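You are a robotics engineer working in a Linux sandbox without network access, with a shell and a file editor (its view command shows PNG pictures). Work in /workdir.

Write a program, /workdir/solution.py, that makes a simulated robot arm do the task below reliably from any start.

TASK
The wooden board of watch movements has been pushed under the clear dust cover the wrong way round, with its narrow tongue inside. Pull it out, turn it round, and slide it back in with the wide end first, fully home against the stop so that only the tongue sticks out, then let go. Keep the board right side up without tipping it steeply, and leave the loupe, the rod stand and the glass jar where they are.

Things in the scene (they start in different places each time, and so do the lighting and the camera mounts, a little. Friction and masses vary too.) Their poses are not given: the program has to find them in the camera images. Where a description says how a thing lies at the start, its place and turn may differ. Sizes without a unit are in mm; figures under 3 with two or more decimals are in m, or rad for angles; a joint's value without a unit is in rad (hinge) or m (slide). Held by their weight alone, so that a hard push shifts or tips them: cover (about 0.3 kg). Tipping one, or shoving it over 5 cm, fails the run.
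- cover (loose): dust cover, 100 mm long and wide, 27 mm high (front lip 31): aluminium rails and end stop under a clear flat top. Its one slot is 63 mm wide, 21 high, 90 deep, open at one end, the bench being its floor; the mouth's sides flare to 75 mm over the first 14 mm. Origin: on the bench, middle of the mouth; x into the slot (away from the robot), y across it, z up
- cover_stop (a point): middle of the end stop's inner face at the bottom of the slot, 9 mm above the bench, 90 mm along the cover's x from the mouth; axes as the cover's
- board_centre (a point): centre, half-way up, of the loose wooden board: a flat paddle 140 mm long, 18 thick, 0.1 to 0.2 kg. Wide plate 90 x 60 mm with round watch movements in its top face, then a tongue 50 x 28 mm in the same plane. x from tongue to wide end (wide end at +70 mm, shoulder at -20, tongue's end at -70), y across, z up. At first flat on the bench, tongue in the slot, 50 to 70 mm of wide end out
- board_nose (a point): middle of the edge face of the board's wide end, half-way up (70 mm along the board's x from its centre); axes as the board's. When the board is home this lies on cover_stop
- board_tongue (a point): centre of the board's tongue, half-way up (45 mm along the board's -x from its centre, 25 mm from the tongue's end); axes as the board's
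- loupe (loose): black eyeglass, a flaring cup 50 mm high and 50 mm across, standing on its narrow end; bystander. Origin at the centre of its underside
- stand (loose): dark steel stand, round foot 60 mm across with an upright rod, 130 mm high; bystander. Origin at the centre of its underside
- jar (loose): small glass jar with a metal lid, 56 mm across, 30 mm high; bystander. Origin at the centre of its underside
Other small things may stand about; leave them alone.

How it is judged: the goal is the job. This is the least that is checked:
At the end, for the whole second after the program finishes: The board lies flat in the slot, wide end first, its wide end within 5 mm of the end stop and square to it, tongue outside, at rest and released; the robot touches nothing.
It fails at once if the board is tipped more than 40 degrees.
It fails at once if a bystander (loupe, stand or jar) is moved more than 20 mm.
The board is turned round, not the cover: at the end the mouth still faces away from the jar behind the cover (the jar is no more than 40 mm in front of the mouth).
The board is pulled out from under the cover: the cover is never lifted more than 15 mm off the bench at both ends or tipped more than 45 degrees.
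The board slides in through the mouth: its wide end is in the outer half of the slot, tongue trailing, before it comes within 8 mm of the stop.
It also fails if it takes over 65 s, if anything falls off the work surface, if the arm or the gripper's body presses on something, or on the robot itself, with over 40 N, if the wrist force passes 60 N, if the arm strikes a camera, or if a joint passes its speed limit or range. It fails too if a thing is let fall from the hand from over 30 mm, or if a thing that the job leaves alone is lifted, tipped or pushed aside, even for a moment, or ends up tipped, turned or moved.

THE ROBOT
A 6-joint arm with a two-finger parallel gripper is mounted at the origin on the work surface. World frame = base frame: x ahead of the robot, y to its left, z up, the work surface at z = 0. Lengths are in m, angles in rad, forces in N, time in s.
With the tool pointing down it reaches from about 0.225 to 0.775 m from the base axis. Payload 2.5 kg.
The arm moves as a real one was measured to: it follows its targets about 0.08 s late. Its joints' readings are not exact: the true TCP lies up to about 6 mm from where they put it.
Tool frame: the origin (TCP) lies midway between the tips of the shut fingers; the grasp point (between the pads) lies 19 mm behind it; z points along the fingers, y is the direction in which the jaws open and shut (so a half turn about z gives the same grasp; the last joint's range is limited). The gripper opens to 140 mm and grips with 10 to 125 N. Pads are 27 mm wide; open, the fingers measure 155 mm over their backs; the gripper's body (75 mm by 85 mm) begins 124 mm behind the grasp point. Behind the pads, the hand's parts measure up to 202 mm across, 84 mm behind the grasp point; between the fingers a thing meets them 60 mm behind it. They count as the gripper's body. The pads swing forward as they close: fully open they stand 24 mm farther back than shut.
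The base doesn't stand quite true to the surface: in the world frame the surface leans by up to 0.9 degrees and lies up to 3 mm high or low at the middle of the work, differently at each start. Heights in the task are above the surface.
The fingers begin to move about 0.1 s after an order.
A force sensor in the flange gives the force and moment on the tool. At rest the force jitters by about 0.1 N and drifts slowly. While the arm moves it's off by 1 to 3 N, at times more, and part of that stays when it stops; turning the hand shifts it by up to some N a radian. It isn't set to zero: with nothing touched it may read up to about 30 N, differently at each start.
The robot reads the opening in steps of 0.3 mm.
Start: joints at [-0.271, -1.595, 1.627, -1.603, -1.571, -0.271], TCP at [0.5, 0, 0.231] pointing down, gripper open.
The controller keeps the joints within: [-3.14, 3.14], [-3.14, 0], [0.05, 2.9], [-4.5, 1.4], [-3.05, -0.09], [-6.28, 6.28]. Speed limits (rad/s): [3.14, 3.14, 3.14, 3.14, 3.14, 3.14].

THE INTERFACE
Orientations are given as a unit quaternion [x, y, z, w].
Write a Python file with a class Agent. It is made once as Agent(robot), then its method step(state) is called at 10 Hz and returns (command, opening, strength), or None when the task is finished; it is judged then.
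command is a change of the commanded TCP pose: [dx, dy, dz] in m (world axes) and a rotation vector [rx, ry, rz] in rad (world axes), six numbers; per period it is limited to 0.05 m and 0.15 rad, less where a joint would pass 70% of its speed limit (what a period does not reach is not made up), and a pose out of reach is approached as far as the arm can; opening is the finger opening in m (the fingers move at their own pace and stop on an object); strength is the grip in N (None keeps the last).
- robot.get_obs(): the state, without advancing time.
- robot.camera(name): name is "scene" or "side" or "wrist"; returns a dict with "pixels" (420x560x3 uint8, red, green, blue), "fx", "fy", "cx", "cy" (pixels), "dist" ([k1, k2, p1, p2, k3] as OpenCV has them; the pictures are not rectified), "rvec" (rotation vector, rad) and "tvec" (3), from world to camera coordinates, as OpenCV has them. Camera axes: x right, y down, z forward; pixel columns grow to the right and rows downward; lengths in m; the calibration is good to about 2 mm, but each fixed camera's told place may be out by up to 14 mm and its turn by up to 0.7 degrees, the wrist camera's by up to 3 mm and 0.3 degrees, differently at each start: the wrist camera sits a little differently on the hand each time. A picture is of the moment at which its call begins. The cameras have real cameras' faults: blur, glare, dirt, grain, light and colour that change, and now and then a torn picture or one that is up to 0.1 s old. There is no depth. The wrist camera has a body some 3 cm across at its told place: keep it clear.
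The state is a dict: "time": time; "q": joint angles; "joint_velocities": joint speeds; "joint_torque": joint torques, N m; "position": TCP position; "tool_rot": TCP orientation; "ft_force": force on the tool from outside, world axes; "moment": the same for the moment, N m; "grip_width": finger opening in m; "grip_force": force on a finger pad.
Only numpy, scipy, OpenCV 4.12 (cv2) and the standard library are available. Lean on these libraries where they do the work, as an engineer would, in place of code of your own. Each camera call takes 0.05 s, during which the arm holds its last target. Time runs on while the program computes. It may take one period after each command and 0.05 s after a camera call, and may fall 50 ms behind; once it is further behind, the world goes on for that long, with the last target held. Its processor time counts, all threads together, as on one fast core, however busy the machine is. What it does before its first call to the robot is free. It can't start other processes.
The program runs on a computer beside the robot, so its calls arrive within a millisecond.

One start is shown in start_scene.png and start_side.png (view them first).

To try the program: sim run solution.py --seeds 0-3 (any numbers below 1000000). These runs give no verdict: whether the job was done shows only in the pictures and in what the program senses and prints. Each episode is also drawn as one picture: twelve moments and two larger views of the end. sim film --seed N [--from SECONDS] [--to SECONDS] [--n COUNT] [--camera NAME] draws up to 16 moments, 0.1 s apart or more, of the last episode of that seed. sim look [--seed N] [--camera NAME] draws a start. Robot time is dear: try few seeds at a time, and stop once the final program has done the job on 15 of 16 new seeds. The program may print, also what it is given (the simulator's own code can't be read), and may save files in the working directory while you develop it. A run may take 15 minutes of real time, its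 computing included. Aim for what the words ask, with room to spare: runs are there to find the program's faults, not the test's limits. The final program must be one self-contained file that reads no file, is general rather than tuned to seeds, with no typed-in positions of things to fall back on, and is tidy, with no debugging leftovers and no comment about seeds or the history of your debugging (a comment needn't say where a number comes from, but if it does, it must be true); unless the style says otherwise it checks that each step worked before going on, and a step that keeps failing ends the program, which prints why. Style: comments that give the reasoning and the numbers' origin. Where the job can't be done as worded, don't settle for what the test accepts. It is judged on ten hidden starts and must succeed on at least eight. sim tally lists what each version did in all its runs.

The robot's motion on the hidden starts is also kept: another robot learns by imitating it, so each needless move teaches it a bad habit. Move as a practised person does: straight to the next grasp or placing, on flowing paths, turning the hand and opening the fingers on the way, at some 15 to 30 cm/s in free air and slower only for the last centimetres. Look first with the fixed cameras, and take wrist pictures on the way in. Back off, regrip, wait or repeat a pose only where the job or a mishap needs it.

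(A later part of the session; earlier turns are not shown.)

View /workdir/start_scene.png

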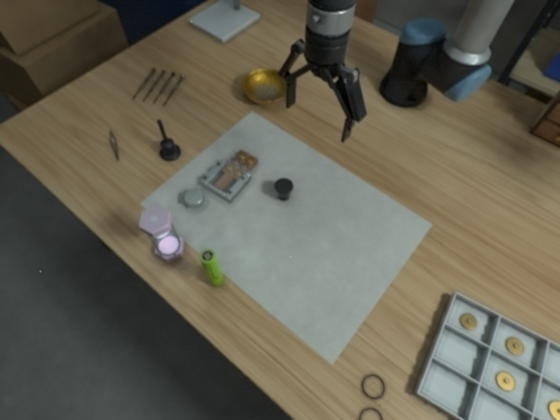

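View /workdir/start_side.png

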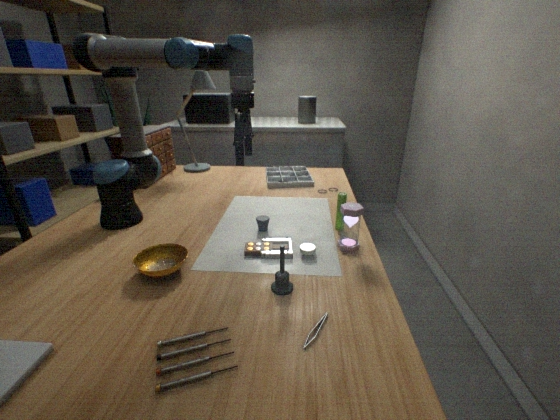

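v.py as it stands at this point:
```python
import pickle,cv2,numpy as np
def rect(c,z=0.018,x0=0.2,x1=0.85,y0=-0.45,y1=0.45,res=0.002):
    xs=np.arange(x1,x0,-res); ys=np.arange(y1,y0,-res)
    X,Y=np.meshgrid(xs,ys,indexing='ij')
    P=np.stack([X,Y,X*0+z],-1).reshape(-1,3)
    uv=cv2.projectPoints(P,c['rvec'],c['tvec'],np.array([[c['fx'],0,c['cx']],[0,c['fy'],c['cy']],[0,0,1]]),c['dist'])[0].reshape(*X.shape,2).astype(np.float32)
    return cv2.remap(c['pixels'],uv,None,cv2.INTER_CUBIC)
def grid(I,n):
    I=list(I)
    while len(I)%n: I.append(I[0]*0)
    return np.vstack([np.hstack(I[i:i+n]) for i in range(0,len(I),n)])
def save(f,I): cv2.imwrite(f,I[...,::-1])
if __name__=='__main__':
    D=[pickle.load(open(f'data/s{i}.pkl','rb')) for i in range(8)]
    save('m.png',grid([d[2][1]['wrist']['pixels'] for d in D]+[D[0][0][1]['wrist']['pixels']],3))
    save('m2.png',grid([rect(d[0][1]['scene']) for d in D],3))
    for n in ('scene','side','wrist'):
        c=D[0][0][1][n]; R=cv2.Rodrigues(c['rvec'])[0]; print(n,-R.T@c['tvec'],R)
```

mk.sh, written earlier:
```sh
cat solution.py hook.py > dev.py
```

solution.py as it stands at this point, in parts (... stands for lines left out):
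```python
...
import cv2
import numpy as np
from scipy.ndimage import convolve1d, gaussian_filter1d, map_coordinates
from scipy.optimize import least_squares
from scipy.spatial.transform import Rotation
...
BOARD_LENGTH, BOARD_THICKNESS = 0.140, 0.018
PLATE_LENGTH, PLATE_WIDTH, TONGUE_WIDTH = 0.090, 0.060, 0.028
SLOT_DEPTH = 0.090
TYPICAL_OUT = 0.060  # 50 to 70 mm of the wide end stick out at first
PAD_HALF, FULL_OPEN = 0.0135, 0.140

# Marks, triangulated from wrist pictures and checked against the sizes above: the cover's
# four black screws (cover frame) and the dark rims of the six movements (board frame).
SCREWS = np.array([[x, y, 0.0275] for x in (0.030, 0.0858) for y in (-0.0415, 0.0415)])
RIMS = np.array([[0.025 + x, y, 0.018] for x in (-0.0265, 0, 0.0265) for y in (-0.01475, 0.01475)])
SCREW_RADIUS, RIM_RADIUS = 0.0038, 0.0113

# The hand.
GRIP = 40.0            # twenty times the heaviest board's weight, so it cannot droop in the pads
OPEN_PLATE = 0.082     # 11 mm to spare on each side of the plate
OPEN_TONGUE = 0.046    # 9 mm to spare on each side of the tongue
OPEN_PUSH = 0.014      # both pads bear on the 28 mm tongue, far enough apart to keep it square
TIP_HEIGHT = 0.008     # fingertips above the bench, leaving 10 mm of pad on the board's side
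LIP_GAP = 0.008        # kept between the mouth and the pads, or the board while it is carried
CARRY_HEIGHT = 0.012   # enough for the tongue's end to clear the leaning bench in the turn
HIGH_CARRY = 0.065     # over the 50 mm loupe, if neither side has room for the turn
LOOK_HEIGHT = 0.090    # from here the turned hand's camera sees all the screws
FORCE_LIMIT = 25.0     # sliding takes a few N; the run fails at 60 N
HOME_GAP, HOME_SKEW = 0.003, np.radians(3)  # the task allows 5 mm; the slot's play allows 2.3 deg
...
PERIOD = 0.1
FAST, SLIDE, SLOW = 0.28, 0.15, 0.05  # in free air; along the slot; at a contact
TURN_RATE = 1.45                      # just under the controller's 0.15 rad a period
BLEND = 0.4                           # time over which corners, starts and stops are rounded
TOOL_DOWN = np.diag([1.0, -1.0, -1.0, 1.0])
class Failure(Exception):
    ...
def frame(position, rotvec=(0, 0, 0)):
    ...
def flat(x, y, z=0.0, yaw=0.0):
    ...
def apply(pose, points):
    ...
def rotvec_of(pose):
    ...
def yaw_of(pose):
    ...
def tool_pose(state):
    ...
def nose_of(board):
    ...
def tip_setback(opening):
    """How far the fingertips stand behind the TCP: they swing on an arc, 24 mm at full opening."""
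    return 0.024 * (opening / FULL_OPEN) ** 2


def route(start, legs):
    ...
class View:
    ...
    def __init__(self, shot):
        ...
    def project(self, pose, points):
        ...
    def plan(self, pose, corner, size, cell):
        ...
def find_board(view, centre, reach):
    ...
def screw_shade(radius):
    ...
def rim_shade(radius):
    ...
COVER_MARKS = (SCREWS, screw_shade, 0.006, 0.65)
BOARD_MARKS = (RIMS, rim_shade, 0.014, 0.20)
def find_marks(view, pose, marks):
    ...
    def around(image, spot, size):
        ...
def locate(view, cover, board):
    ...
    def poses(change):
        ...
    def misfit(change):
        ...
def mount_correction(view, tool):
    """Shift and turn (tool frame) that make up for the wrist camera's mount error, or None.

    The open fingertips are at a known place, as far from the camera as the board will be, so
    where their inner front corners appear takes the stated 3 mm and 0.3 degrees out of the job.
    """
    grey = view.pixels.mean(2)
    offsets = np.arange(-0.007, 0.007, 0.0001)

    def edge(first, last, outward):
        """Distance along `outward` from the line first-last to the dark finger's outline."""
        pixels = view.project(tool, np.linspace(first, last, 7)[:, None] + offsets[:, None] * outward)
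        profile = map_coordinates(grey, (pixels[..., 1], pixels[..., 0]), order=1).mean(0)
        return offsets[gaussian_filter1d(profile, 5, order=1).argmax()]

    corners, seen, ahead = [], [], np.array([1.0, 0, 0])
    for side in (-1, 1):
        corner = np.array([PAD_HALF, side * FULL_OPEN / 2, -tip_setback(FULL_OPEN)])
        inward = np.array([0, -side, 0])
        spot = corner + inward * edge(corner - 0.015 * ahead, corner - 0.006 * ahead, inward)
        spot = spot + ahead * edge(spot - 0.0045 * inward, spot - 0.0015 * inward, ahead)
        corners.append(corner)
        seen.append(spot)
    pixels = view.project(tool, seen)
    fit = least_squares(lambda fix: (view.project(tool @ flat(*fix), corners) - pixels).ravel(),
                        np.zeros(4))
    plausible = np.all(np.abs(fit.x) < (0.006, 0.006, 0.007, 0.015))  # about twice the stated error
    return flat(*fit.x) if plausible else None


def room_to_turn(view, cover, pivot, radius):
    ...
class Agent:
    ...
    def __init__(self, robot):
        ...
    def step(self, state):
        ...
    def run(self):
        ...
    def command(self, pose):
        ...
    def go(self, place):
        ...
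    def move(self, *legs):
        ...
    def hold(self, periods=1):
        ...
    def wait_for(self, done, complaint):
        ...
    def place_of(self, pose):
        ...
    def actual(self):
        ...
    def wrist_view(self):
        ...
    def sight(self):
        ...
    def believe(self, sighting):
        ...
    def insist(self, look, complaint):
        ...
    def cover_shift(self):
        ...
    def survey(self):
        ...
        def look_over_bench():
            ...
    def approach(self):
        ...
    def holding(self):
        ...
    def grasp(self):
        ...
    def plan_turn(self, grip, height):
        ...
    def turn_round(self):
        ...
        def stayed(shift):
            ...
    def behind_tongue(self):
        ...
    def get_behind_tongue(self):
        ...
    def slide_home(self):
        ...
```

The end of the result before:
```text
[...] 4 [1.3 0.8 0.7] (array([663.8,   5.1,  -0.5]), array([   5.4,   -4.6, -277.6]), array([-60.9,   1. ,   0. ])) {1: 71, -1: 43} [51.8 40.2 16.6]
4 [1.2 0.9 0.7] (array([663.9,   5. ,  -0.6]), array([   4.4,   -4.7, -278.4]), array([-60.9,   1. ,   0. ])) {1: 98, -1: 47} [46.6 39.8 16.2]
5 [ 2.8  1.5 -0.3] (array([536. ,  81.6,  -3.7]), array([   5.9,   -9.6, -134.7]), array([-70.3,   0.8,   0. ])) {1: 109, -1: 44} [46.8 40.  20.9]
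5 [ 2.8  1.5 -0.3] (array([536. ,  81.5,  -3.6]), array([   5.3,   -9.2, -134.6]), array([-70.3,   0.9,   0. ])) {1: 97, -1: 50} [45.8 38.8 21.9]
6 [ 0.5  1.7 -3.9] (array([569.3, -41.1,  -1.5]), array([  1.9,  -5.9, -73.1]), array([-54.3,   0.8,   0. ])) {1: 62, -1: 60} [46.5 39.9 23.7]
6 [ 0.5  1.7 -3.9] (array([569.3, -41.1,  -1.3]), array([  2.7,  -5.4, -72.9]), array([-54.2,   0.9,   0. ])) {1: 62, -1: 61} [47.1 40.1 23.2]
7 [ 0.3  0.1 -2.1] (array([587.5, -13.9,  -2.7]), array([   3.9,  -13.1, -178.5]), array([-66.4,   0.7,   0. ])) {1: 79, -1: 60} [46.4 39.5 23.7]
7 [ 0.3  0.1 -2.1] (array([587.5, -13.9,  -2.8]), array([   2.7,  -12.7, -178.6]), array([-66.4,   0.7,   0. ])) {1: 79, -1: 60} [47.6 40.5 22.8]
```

```bash
cd /workdir; sh mk.sh; cp dev.py probe2.py; cat >> probe2.py <<'E'
TIP_HEIGHT=0.010
_B=Agent
class Agent(_B):
    def run(s):
        s.target = tool_pose(s.state); s.free_force = np.array(s.state["ft_force"])
        yield from s.survey(); print('start',s.cover[:3,3]*1e3,s.cover[:2,2]*1e3)
        yield from s.approach(); yield from s.hold(3)
        s.believe(s.sight())
        for w in (.068,.1):
            s.opening=w; yield from s.hold(4); f0=s.state['ft_force'].copy()
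            for i in range(60):
                yield s.go(s.place-[0,0,.0004,0])
                if (s.state['ft_force']-f0)[2]>4: break
            print('touch',w,s.actual()*1e3,s.state['ft_force']-f0)
            yield s.go(s.place+[0,0,.001,0])
E
sim run probe2.py --seeds 0-2
```

```text
seed 0: ran (7.3 s)
  peaks (forces smoothed over 0.04 s; joint_speed as a share of its limit): {'wrist_N': 10.93, 'joint_speed': 0.29}
  printed:
    start [620.9  62.1  -1. ] [-15.6  -8.1]
    sight t=0.95 z=135 [620.   60.8  -0.7] n [-9.1 -5.8] yaw -18.62 nose [-57.3   0.8] -179.6
    sight t=1.20 z=82 [619.3  60.3  -0.2] n [-7.8 -2. ] yaw -18.69 nose [-57.2   0.6] -179.6
    sight t=2.05 z=5 [618.9  60.    0.7] n [-16.9  -9.3] yaw -18.70 nose [-57.3   0.6] -179.7
    touch 0.068 [-21.1   0.5   1.   -0.1] [-5.2  0.6 10.3]
    touch 0.1 [-21.1   0.5  -5.3  -0.1] [-2.5  0.7  7.6]
    /workdir/data/r_cc3b6e.pkl mount [-1.   1.5 -3.2]
seed 1: ran (7.8 s)
  peaks (forces smoothed over 0.04 s; joint_speed as a share of its limit): {'wrist_N': 6.69, 'joint_speed': 0.2}
  printed:
    start [557.3 234.4  -4.3] [-4.5  4.8]
    sight t=1.25 z=141 [558.7 233.2  -3. ] n [-0.8 -4.7] yaw 19.00 nose [-65.8  -0.3] 179.9
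    sight t=1.60 z=71 [558.4 232.2  -2.2] n [2.5 1.4] yaw 18.91 nose [-65.7  -0.2] 179.9
    sight t=2.45 z=3 [558.3 231.8  -1.2] n [-4.2 -8.2] yaw 18.87 nose [-65.9  -0. ] 179.9
    touch 0.068 [-21.2   0.3   0.5   0.7] [-2.4  0.5  5.9]
    touch 0.1 [-21.2   0.3  -5.8   0.7] [-2.3 -0.4  5. ]
    /workdir/data/r_ef05af.pkl mount [-0.8 -1.3 -1.8]
seed 2: ran (7.5 s)
  peaks (forces smoothed over 0.04 s; joint_speed as a share of its limit): {'wrist_N': 10.07, 'joint_speed': 0.22}
  printed:
    start [ 537.9 -150.4   -6.6] [-11.7   3.8]
    sight t=1.05 z=127 [ 534.4 -149.6   -5.6] n [-11.7  -6.4] yaw -15.53 nose [-60.9   1.7] 179.5
    sight t=1.30 z=75 [ 533.5 -149.2   -5.3] n [-7.4 -4.5] yaw -15.45 nose [-60.9   1.8] 179.4
    sight t=2.15 z=0 [ 533.2 -148.7   -4.1] n [-18.7  -3.1] yaw -15.48 nose [-61.    1.5] 179.5
    touch 0.068 [-20.9  -0.4   0.3   0.7] [-3.3  1.1 10. ]
    touch 0.1 [-20.9  -0.4  -5.9   0.7] [-3.3  1.7  6.5]
    /workdir/data/r_1378f9.pkl mount [-1.4  1.4 -1. ]
seed 0 drawn, picture: /workdir/pics/film_12_0.png
seed 1 drawn, picture: /workdir/pics/film_12_1.png
seed 2 drawn, picture: /workdir/pics/film_12_2.png
3 run
```

```bash
cd /workdir; cat > t2.py <<'E'
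from v import *; from solution import *; import glob
np.set_printoptions(suppress=True,precision=2,linewidth=200)
O=[]
def add(seed,o,c,m,cov,B):
    w=View(c); T=tool_pose(o); w.extrinsic=w.extrinsic@T@m@np.linalg.inv(T)
    if cov is None: cov=find_board(w,(.58,0),(.12,.27))@np.linalg.inv(B)
    cov,B=locate(w,cov,B); a,b=find_marks(w,cov,COVER_MARKS); c_,d=find_marks(w,cov@B,BOARD_MARKS)
    if len(a)+len(c_)==10: O.append((seed,w,cov,B,np.r_[w.project(cov,b),w.project(cov@B,d)]))
    else: print('miss',seed,len(a),len(c_))
    return cov,B
for i in range(8):
    d=pickle.load(open(f'data/s{i}.pkl','rb')); m=mount_correction(View(d[0][1]['wrist']),tool_pose(d[0][0]))
    cb=add(i,d[0][0],d[0][1]['wrist'],m,None,flat(.01,0,0,np.pi))
    if i<3:
        for s in pickle.load(open('data/r_%s.pkl'%['cc3b6e','ef05af','1378f9'][i],'rb'))[0][3:]: add(i,s[1],s[2],m,*cb)
    if i==3:
        for o,c in pickle.load(open('data/p1.pkl','rb'))[0][1:5]: add(i,o,c,m,*cb)
K0=O[0][1].matrix.copy(); D0=O[0][1].dist.copy()
for free in(0,1):
  def res(v):
    sx,ry,rx,dz=v[:4]; q=v[4:10]; S=v[10:50].reshape(8,5); V=v[50:].reshape(-1,4); out=[S[:,:2].ravel()*.08/.008,q*(1e-3 if free else 1e4)]
    Sc=np.array([[x,y,.018+dz] for x in(.03,.03+sx) for y in(-.041,.041)]); R=np.array([[.025+x,y,.018] for x in(-rx,0,rx) for y in(-ry,ry)])
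    for (s,w,cov,B,px),p in zip(O,V):
        w.matrix=K0+[[q[0]*300,0,q[2]*300],[0,(q[0]+q[1])*300,q[3]*300],[0,0,0]]; w.dist=D0+[q[4],0,0,0,0]
        C=frame(cov[:3,3]+p[:3],[*S[s,:2],0])@flat(0,0,0,yaw_of(cov)+p[3])
        out.append((w.project(C,np.r_[Sc,apply(flat(*S[s,2:4],0,np.pi+S[s,4]),R)])-px).ravel())
    return np.concatenate(out)
  r=least_squares(res,np.r_[.055,.0146,.0262,.0095,np.zeros(46+4*len(O))],x_scale='jac',max_nfev=20)
  print(r.x[:4]*1e3,r.x[4:10]*100,r.fun[22:].std()); print(r.x[10:50].reshape(8,5).T*1e3)
  print([(o[0],round((o[2][2,3]+p[2])*1e3,1).item()) for o,p in zip(O,r.x[50:].reshape(-1,4))])
E
python3 t2.py
```

```text
[55.09 14.53 26.12  9.44] [-0. -0. -0. -0.  0.  0.] 0.0693912601496439
[[  9.64   1.84   5.73   4.01   4.61   4.57   2.43   3.02]
 [-12.19  -0.45 -13.01 -26.3   -3.48  -8.41  -2.48  -9.72]
 [ 13.29   4.92   9.62   0.68   9.7    0.39  16.28   4.28]
 [  1.05  -0.27   0.96   0.37   0.44   0.24   0.62   1.29]
 [  5.8   -2.1   -9.25  -7.24  -7.76  -7.98  -2.99   8.84]]
[(0, 4.9), (0, 3.8), (0, 3.3), (0, 3.4), (1, 0.1), (1, 1.5), (1, 1.3), (1, 1.6), (2, -0.7), (2, -1.4), (2, -1.8), (2, -1.5), (3, -2.5), (3, -2.7), (3, -2.8), (3, -2.3), (3, -3.4), (4, 5.2), (5, 2.0), (6, 4.2), (7, 3.0)]
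[55.19 14.52 26.17  9.13] [-1.67 -0.21 -0.58 -0.86  0.36  0.  ] 0.06884857200809669
[[  9.3   -2.18   2.9   -0.83   3.33   2.83   1.62   2.81]
 [ -4.45   7.17  -4.5  -18.51   0.99  -3.51   0.77  -6.41]
 [ 13.27   4.91   9.61   0.66   9.63   0.29  16.23   4.21]
 [  1.    -0.33   0.92   0.33   0.42   0.17   0.58   1.24]
 [  6.28  -1.82  -8.49  -6.54  -7.78  -7.8   -2.67   9.04]]
[(0, 12.1), (0, 10.0), (0, 8.8), (0, 7.5), (1, 7.7), (1, 7.9), (1, 6.7), (1, 5.8), (2, 8.0), (2, 5.0), (2, 3.7), (2, 2.7), (3, 5.7), (3, 3.4), (3, 2.2), (3, 2.2), (3, 2.2), (4, 12.1), (5, 9.7), (6, 11.9), (7, 10.5)]
```

```bash
cd /workdir; python3 - <<'E'
s=open('solution.py').read()
def rep(a,b):
    global s; assert s.count(a)==1,a; s=s.replace(a,b)
rep("[[x, y, 0.0275] for x in (0.030, 0.0858) for y in (-0.0415, 0.0415)]","[[x, y, 0.0273] for x in (0.030, 0.0851) for y in (-0.041, 0.041)]")
rep("(-0.0265, 0, 0.0265) for y in (-0.01475, 0.01475)","(-0.0261, 0, 0.0261) for y in (-0.0145, 0.0145)")
rep("0.0038, 0.0113","0.0038, 0.0112")
rep('''    """How far the fingertips stand behind the TCP: they swing on an arc, 24 mm at full opening."""
    return 0.024 * (opening / FULL_OPEN) ** 2''','''    """How far the fingertips stand behind the TCP.

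    They swing on an arc; this one gives the stated 24 mm and agrees with touches on the bench.
    """
    return 0.1 - np.sqrt(0.1 ** 2 - (opening / 2 - 0.005) ** 2)''')
rep('''    corners, seen, ahead =''','''    half_gap = FULL_OPEN / 2 + 0.0007  # as outlined in pictures; so seen heights match touched ones
    corners, seen, ahead =''')
rep("side * FULL_OPEN / 2, -tip","side * half_gap, -tip")
rep("TIP_HEIGHT = 0.008     # fingertips above the bench, leaving 10 mm","TIP_HEIGHT = 0.005     # fingertips above the bench, leaving 13 mm")
open('solution.py','w').write(s)
E
sh mk.sh; sim run dev.py --seeds 0-1
```

```text
seed 0: ran (10.3 s)
  peaks (forces smoothed over 0.04 s; joint_speed as a share of its limit): {'wrist_N': 7.95, 'joint_speed': 0.46}
  printed:
    sight t=0.95 z=137 [620.6  60.    6.1] n [-2.8 -4.7] yaw -18.65 nose [-56.7   0.7] -179.6
    sight t=1.20 z=84 [619.9  59.6   5.8] n [-1.4 -2.7] yaw -18.67 nose [-56.5   0.7] -179.6
    sight t=2.05 z=8 [619.6  59.3   5.5] n [-13.4  -6.5] yaw -18.70 nose [-56.3   0.8] -180.0
    turn -3.14 maxz 0.014
    shift t=2.90 (array([-0.5,  1.2]), -0.07)
    sight t=8.95 z=95 [619.8  59.9   6.4] n [-4.8 -6.4] yaw -19.00 nose [91.1  0.6] 0.1
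    The board is home: seen -1.1 mm from the stop and 0.1 degrees off square
    /workdir/data/r_cc3b6e.pkl mount [-1.7  1.3 -1.3]
seed 1: ran (11.45 s)
  peaks (forces smoothed over 0.04 s; joint_speed as a share of its limit): {'wrist_N': 8.19, 'joint_speed': 0.45}
  printed:
    sight t=1.25 z=131 [559.5 232.2   3.9] n [6.5 1.7] yaw 19.04 nose [-64.9  -0.3] 179.9
    sight t=1.50 z=81 [559.4 231.9   3.8] n [7.7 1.6] yaw 19.02 nose [-64.8  -0.1] 179.9
    sight t=2.35 z=6 [559.3 231.8   3.5] n [-0.3 -6.1] yaw 18.86 nose [-64.8  -0. ] 180.0
    turn 3.14 maxz 0.014
    shift t=3.10 (array([-0.7,  0.6]), 0.29)
    sight t=9.25 z=93 None
    sight t=9.40 z=93 None
    sight t=9.55 z=93 None
    sight t=9.70 z=93 None
    sight t=9.85 z=93 None
    sight t=10.00 z=93 None
    Stopped: cannot see whether the board is home
    /workdir/data/r_ef05af.pkl mount [-1.5 -1.5  0.1]
seed 0 drawn, picture: /workdir/pics/film_14_0.png
seed 1 drawn, picture: /workdir/pics/film_14_1.png
2 run
```

View /workdir/pics/film_14_1.png

```bash
cd /workdir; cat > t3.py <<'E'
from v import *; from solution import *; import sys
np.set_printoptions(suppress=True,precision=1,linewidth=200)
ims=[]
for h in sys.argv[1:]:
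    S,L=pickle.load(open(f'data/r_{h}.pkl','rb')); ims+=[S[k][2]['pixels'] for k in(5,6,-1)]
save('m.png',grid(ims,3))
for st,p,w in L: print('%.2f'%st['time'],p*[1e3,1e3,1e3,57.3],apply(np.linalg.inv(S[6][4]),st['position'])*1e3,'%.0f %.1f %.0f'%(w*1e3,st['grip_width']*1e3,st['grip_force']),st['ft_force']-L[0][0]['ft_force'])
E
python3 t3.py cc3b6e ef05af
```

View /workdir/m.png

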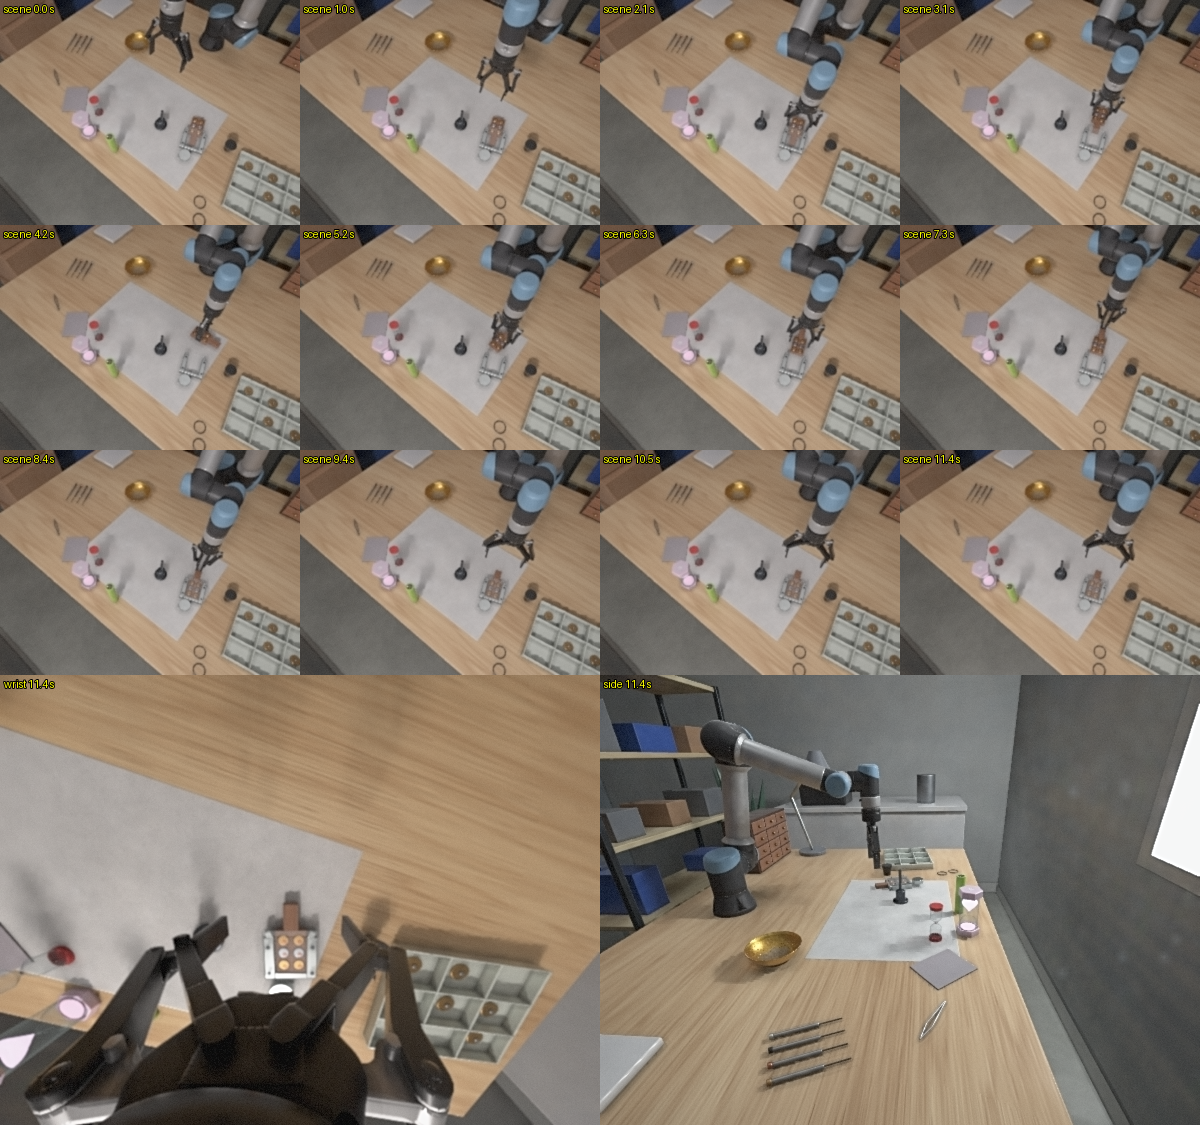

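```text
0.00 [-128.7 -200.7  226.2  -18.8] [-130.5 -198.8  229.1] 82 140.1 0 [0. 0. 0.]
0.25 [-125.3 -194.3  225.   -18.2] [-130.4 -198.7  229. ] 82 140.1 0 [-0.  -0.1 -0.6]
0.35 [-116.1 -177.1  221.5  -16.6] [-129.2 -196.4  228.6] 82 117.6 0 [ 0.3 -0.   0.1]
0.45 [-103.7 -153.8  215.7  -14.4] [-124.  -187.1  226.6] 82 92.6 0 [-0.2 -0.8  0.6]
0.55 [ -91.2 -130.4  208.2  -12.2] [-114.1 -169.   222.4] 82 82.0 0 [0.8 1.3 1.3]
0.65 [ -79.  -107.6  198.5  -10.1] [-101.8 -146.1  215.9] 82 82.0 0 [ 0.7  0.6 -1.1]
0.75 [-67.3 -85.8 186.3  -8. ] [ -89.4 -123.   207.5] 82 82.0 0 [ 1.   1.3 -2.4]
0.85 [-56.4 -65.3 171.4  -6.1] [ -77.4 -100.5  197. ] 82 82.0 0 [-0.2 -0.1 -0.1]
0.95 [-46.6 -47.  153.5  -4.4] [-65.9 -79.2 183.8] 82 82.0 0 [0.9 1.  0.5]
1.05 [-38.2 -31.3 132.6  -2.9] [-55.3 -59.5 167.9] 82 82.0 0 [-0.4  0.4  1.7]
1.15 [-31.5 -18.7 109.1  -1.8] [-45.8 -42.  149. ] 82 82.0 0 [-0.5  0.4 -1.7]
1.25 [-26.7  -9.7  83.7  -0.9] [-37.9 -27.4 127.3] 82 82.0 0 [1.1 1.2 1.1]
1.40 [-23.6  -4.   57.   -0.4] [-30.6 -15.2 102. ] 82 82.0 0 [1.8 0.6 1.9]
1.50 [-22.1  -1.1  31.7  -0.1] [-25.5  -7.9  77.7] 82 82.0 0 [ 1.2  1.4 -0.1]
1.65 [-21.6  -0.2  13.5  -0. ] [-22.2  -2.7  49.9] 82 82.0 0 [0.6 2.6 1.9]
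1.75 [-21.5  -0.    4.7  -0. ] [-21.6  -0.7  28. ] 82 82.0 0 [ 0.4  1.6 -1.2]
1.85 [-21.5   0.    2.    0. ] [-21.7   0.   12.1] 82 82.0 0 [1.5 1.9 0.8]
1.95 [-21.5   0.    1.8   0. ] [-21.6   0.1   4.7] 82 82.0 0 [ 1.9  1.9 -0.4]
2.05 [-21.5   0.    1.8   0. ] [-21.5   0.1   2.5] 50 82.0 0 [1.3 1.8 0.3]
2.15 [-21.5   0.    1.8   0. ] [-21.4   0.1   2.2] 50 82.0 0 [ 1.   1.4 -0.1]
2.25 [-21.5   0.    1.8   0. ] [-21.3   0.1   2.3] 50 59.8 4 [0.7 0.9 3.7]
2.35 [-21.6   0.1   2.3   0.2] [-21.1  -0.    2.6] 50 57.8 42 [0.6 1.2 3.4]
2.50 [-25.3   0.1   2.6   0.1] [-21.1  -0.1   2.6] 50 57.8 42 [1.2 1.5 3.3]
2.60 [-35.7   0.    3.1   0. ] [-22.4  -0.    2.8] 50 57.8 42 [2.2 2.4 3.7]
2.70 [-49.9   0.    3.4   0. ] [-28.   -0.1   3. ] 50 57.8 42 [2.6 1.7 2.4]
2.80 [-64.6   0.    3.5   0. ] [-39.4  -0.1   3.3] 50 57.8 42 [2.1 1.7 1. ]
2.90 [-79.2   0.    3.6   0. ] [-53.5  -0.1   3.5] 50 57.8 42 [ 0.8  2.2 -0.3]
3.00 [-93.3   0.    3.8   0.3] [-68.1  -0.    3.6] 50 57.8 42 [0.8 1.1 0. ]
3.10 [-103.1    0.     4.5    3. ] [-82.6  -0.    3.8] 50 57.8 42 [1.5 1.4 0.3]
3.25 [-106.3    0.     6.     9.3] [-96.2  -0.    4.2] 50 57.8 42 [ 3.1  2.4 -2.6]
3.35 [-106.5    0.     7.8   17.3] [-103.7    0.     4.7] 50 57.8 42 [-0.2  0.6 -2.5]
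3.45 [-106.5    0.     9.7   25.5] [-106.3    0.     6.4] 50 57.8 42 [ 1.3  2.3 -1.1]
3.55 [-106.5    0.    11.6   33.6] [-106.7    0.     8.2] 50 57.8 42 [ 1.8  3.3 -2.7]
3.65 [-106.5    0.    13.3   41.7] [-106.7    0.    10.1] 50 57.8 42 [ 1.4  3.2 -3.2]
3.75 [-106.5    0.    14.1   49.8] [-106.7    0.    11.9] 50 57.8 42 [ 3.4  4.  -2.5]
3.85 [-106.5    0.    14.3   57.9] [-106.7    0.    13.3] 50 57.8 42 [ 2.4  4.4 -2.7]
3.95 [-106.5    0.    14.3   66.1] [-106.6    0.    14. ] 50 57.8 42 [-0.1  4.2 -4.1]
4.05 [-106.5    0.    14.3   74.2] [-106.7    0.    14.2] 50 57.8 42 [ 1.5  5.9 -1.8]
4.15 [-106.4    0.    14.3   82.3] [-106.7    0.    14.2] 50 57.8 42 [ 1.4  5.3 -1.4]
4.25 [-104.9    0.    14.3   90.4] [-106.6    0.    14.2] 50 57.8 42 [ 0.4  5.  -2.3]
4.35 [-101.1    0.    14.3   98.5] [-106.1    0.1   14.2] 50 57.8 42 [ 0.4  6.3 -1.7]
4.45 [-96.2   0.   14.3 106.7] [-104.     0.    14.2] 50 57.8 42 [-0.8  6.  -1.3]
4.55 [-91.2   0.   14.3 114.8] [-100.     0.    14.2] 50 57.8 42 [ 0.9  7.4 -0.6]
4.65 [-86.1   0.   14.3 122.9] [-95.1   0.   14.2] 50 57.8 42 [-0.3  5.9 -1.5]
4.75 [-81.1   0.   14.3 131. ] [-90.1   0.   14.2] 50 57.8 42 [-1.2  7.2 -0.6]
4.85 [-76.1   0.   14.3 139.1] [-85.   -0.   14.2] 50 57.8 42 [-1.6  6.7 -1.1]
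4.95 [-71.    0.   14.2 147.3] [-80.    0.   14.2] 50 57.8 42 [-3.7  5.8 -2.4]
5.05 [-66.1   0.   13.3 155.4] [-74.9   0.   14.1] 50 57.8 42 [-5.   6.6 -1.8]
5.15 [-61.2   0.   11.6 163.5] [-69.9  -0.   13.8] 50 57.8 42 [-4.   6.2 -0.9]
5.25 [-56.5   0.    9.4 171.5] [-65.    0.   12.7] 50 57.8 42 [-4.6  7.3 -3.1]
5.35 [-53.    0.    6.7 177.5] [-60.2   0.   10.9] 50 57.8 42 [-5.   4.3 -1.3]
5.45 [-51.6   0.    4.1 179.8] [-55.8  -0.    8.6] 50 57.8 42 [-4.7  5.6 -1.8]
5.55 [-51.5   0.    2.9 180. ] [-52.8  -0.    6. ] 50 57.8 42 [-4.2  5.4 -1.2]
5.65 [-51.5   0.    2.8 180. ] [-51.8   0.    3.7] 50 57.8 42 [-5.3  5.6 -2.4]
5.75 [-51.5   0.    2.8 180. ] [-51.4  -0.    3.1] 82 57.8 42 [-6.4  5.2  5.2]
5.85 [-51.5   0.    2.8 180. ] [-51.3  -0.    3.1] 82 57.8 42 [-6.5  4.7  5. ]
5.95 [-51.7   0.    2.8 180. ] [-51.4   0.    2.8] 82 79.8 0 [-5.8  5.8  0.5]
6.05 [-56.6   0.    3.  180. ] [-51.5  -0.    2.8] 82 82.0 0 [-5.4  5.8  0.6]
6.15 [-72.7   0.    3.6 180. ] [-53.3  -0.1   2.8] 82 82.0 0 [-5.   6.1  0.1]
6.25 [-96.8   0.    4.4 180. ] [-61.3  -0.1   3.2] 82 82.0 0 [-4.   7.   0.8]
6.35 [-122.1    0.     5.4  180. ] [-79.2  -0.1   3.8] 82 82.0 0 [-5.1  5.6 -0.8]
6.45 [-146.2    0.     6.2  180. ] [-103.2   -0.1    4.8] 82 82.0 0 [-3.8  5.5 -0.8]
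6.55 [-162.3    0.     6.8  180. ] [-128.    -0.1    5.8] 46 82.0 0 [-5.1  7.4  1. ]
6.65 [-167.3    0.     7.   180. ] [-149.7   -0.     6.5] 46 82.0 0 [-5.6  4.9  0.1]
6.75 [-167.5    0.     7.   180. ] [-162.8    0.1    6.9] 14 59.8 0 [-5.5  5.1  0.1]
6.85 [-167.5    0.     7.   180. ] [-166.9    0.     7.1] 14 46.1 0 [-5.1  6.4 -0.4]
6.95 [-167.4    0.     7.   180. ] [-167.4   -0.     7.1] 14 23.6 0 [-4.5  6.3 -0.2]
7.05 [-166.3    0.     7.   180. ] [-167.5   -0.     7. ] 14 13.9 0 [-4.   5.8 -0.3]
7.15 [-162.5    0.     7.   180. ] [-167.1    0.1    7. ] 14 13.9 0 [-4.7  6.1  0.2]
7.25 [-154.3    0.     7.   180. ] [-165.2    0.     7. ] 14 13.9 0 [-5.9  5.3 -0.3]
7.35 [-141.8    0.     7.   180. ] [-160.3    0.     7. ] 14 13.9 0 [-7.   4.7 -0.1]
7.45 [-127.6    0.     7.   180. ] [-151.     0.     7.1] 14 13.9 0 [-6.1  5.5  0.7]
7.55 [-113.3    0.     7.   180. ] [-138.3    0.     7. ] 14 13.9 0 [-6.4  4.2 -0.3]
7.65 [-98.9   0.    7.  180. ] [-124.1   -0.     7. ] 14 13.9 0 [-6.3  4.  -0.1]
7.75 [-85.   0.   7. 180.] [-109.8   -0.     7. ] 14 13.9 0 [-6.   3.7  1.1]
7.85 [-74.1   0.    7.  180. ] [-95.6  -0.    7. ] 14 13.9 0 [-6.6  6.2 -0.2]
7.95 [-67.6   0.    7.  180. ] [-82.6  -0.    7. ] 14 13.9 0 [-4.   5.2  0.9]
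8.05 [-64.2   0.    7.  180. ] [-72.9  -0.    6.9] 14 13.9 0 [-6.5  6.3 -0.7]
8.15 [-63.1   0.    7.  180. ] [-67.1  -0.    6.9] 14 13.9 0 [-5.   5.5  0.2]
8.25 [-63.   0.   7. 180.] [-64.1  -0.    6.9] 14 13.9 0 [-6.4  5.9 -0.1]
8.35 [-63.2   0.    7.1 180. ] [-63.2  -0.    7. ] 14 13.9 1 [-6.7  4.6  0.9]
8.45 [-65.2   0.    8.9 180. ] [-63.2  -0.    7. ] 14 13.9 0 [-5.8  5.1 -0.4]
8.55 [-68.4   0.   18.9 180. ] [-63.9  -0.    7.6] 14 13.9 0 [-5.5  5.7  0.3]
8.65 [-66.6   0.   39.9 180. ] [-66.4   0.   11.7] 140 13.9 0 [-5.2  5.4 -1.2]
8.75 [-58.5   0.   64.6 180. ] [-68.    0.1  24.4] 140 13.9 0 [-5.2  5.6 -1.5]
8.85 [-51.    0.   82.8 180. ] [-64.2   0.1  46. ] 140 36.4 0 [-5.3  4.6 -0.4]
8.95 [-48.2   0.   89.5 180. ] [-56.3  -0.1  68.8] 140 61.4 0 [-6.1  5.9 -0.3]
9.05 [-48.   0.  90. 180.] [-50.1  -0.1  84. ] 140 86.5 0 [-3.6  5.8  1.1]
9.15 [-48.   0.  90. 180.] [-48.   -0.   89.4] 140 111.5 0 [-4.8  5.1  1.5]
9.25 [-48.   0.  90. 180.] [-47.9  -0.   90. ] 140 136.5 0 [-4.9  5.6  0.6]
9.40 [-48.   0.  90. 180.] [-48.  -0.  90.] 140 140.1 0 [-5.2  5.6  0. ]
9.55 [-48.   0.  90. 180.] [-48.  -0.  90.] 140 140.1 0 [-5.1  5.7  0.1]
9.70 [-48.   0.  90. 180.] [-48.  -0.  90.] 140 140.1 0 [-5.3  5.7  0.2]
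9.85 [-48.   0.  90. 180.] [-48.   0.  90.] 140 140.1 0 [-5.4  5.7  0.3]
10.00 [-48.   0.  90. 180.] [-48.   0.  90.] 140 140.1 0 [-5.2  5.7  0.1]
10.15 [-48.   0.  90. 180.] [-48.   0.  90.] 140 140.1 0 [-5.2  5.7  0.2]
```

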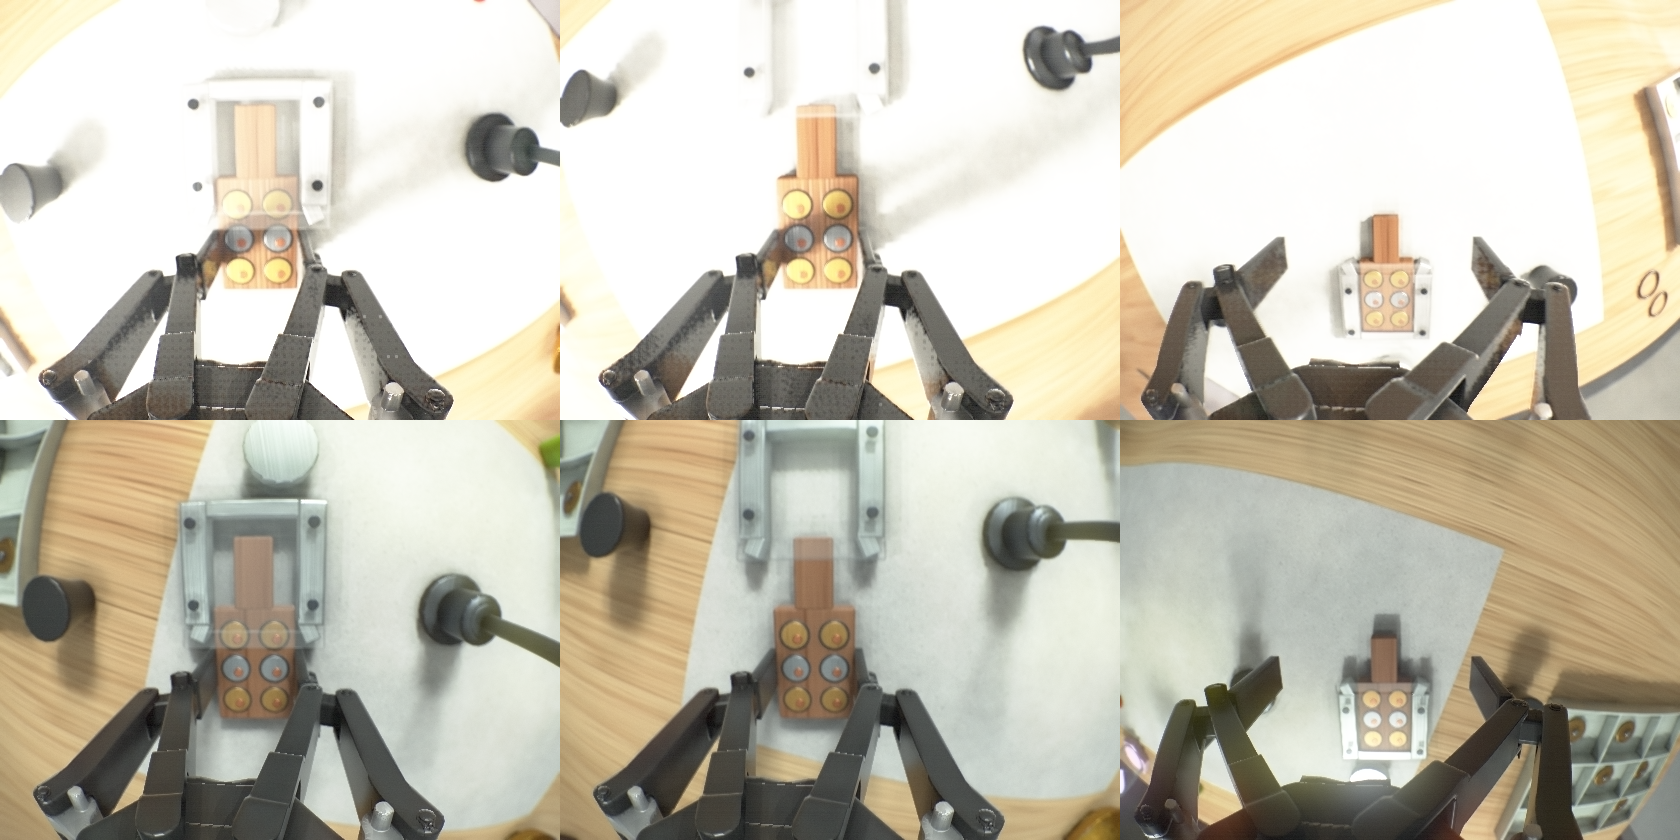

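```bash
cd /workdir; cat > t4.py <<'E'
from v import *; from solution import *; import sys
np.set_printoptions(suppress=True,precision=2,linewidth=200)
ims=[]
for a in sys.argv[1:]:
    h,ks=a.split(':'); S,L=pickle.load(open(f'data/r_{h}.pkl','rb'))
    for k in map(int,ks.split(',')):
        n,o,c,m,cov,B=S[k]; w=View(c); T=tool_pose(o); w.extrinsic=w.extrinsic@T@m@np.linalg.inv(T)
        ims.append(np.clip(np.exp(w.plan(cov,(-.08,-.065,.0273),(.195,.13),.00035))-10,0,255).astype('u1'))
        for pose,(pts,sh,ex,_) in((cov,COVER_MARKS),(cov@B,BOARD_MARKS)):
            hf=round(ex/.0005); t=np.float32(sh(np.hypot(*np.mgrid[-hf:hf+1,-hf:hf+1])*.0005)); e=ex+.003
            r=[cv2.minMaxLoc(cv2.matchTemplate(w.plan(pose,p-(e,e,0),(2*e,2*e),.0005).mean(2),t,cv2.TM_CCOEFF_NORMED)) for p in pts]
            print(h,k,np.array([x[1] for x in r]),[x[3] for x in r])
save('m.png',grid(ims,3))
E
python3 t4.py cc3b6e:5,6,-1 ef05af:5,6,-1
```

View /workdir/m.png

```text
cc3b6e 5 [0.99 0.92 0.96 0.97] [(5, 5), (5, 5), (5, 5), (5, 5)]
cc3b6e 5 [0.31 0.32 0.24 0.41 0.25 0.47] [(7, 8), (7, 8), (6, 8), (6, 7), (6, 7), (6, 7)]
cc3b6e 6 [0.97 0.96 0.   0.65] [(5, 8), (5, 9), (8, 5), (0, 0)]
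cc3b6e 6 [0.03 0.03 0.01 0.08 0.03 0.03] [(7, 2), (9, 12), (8, 4), (10, 2), (12, 4), (5, 2)]
cc3b6e -1 [0.97 0.96 0.96 0.97] [(7, 7), (8, 7), (6, 6), (7, 7)]
cc3b6e -1 [0.53 0.55 0.39 0.37 0.48 0.41] [(9, 8), (9, 8), (9, 8), (9, 8), (9, 8), (9, 8)]
ef05af 5 [0.95 0.94 0.94 0.96] [(5, 5), (5, 6), (5, 5), (6, 6)]
ef05af 5 [0.28 0.32 0.35 0.37 0.49 0.28] [(6, 6), (6, 6), (6, 6), (6, 6), (6, 6), (6, 6)]
ef05af 6 [0.94 0.97 0.93 0.95] [(5, 7), (5, 8), (4, 8), (4, 8)]
ef05af 6 [ 0.01 -0.    0.01  0.01  0.1   0.06] [(12, 9), (4, 0), (8, 7), (10, 5), (0, 0), (12, 12)]
ef05af -1 [0.96 0.95 0.93 0.97] [(6, 7), (6, 8), (6, 7), (6, 8)]
ef05af -1 [0.27 0.29 0.17 0.19 0.17 0.21] [(11, 10), (11, 9), (11, 9), (10, 9), (10, 9), (10, 9)]
```

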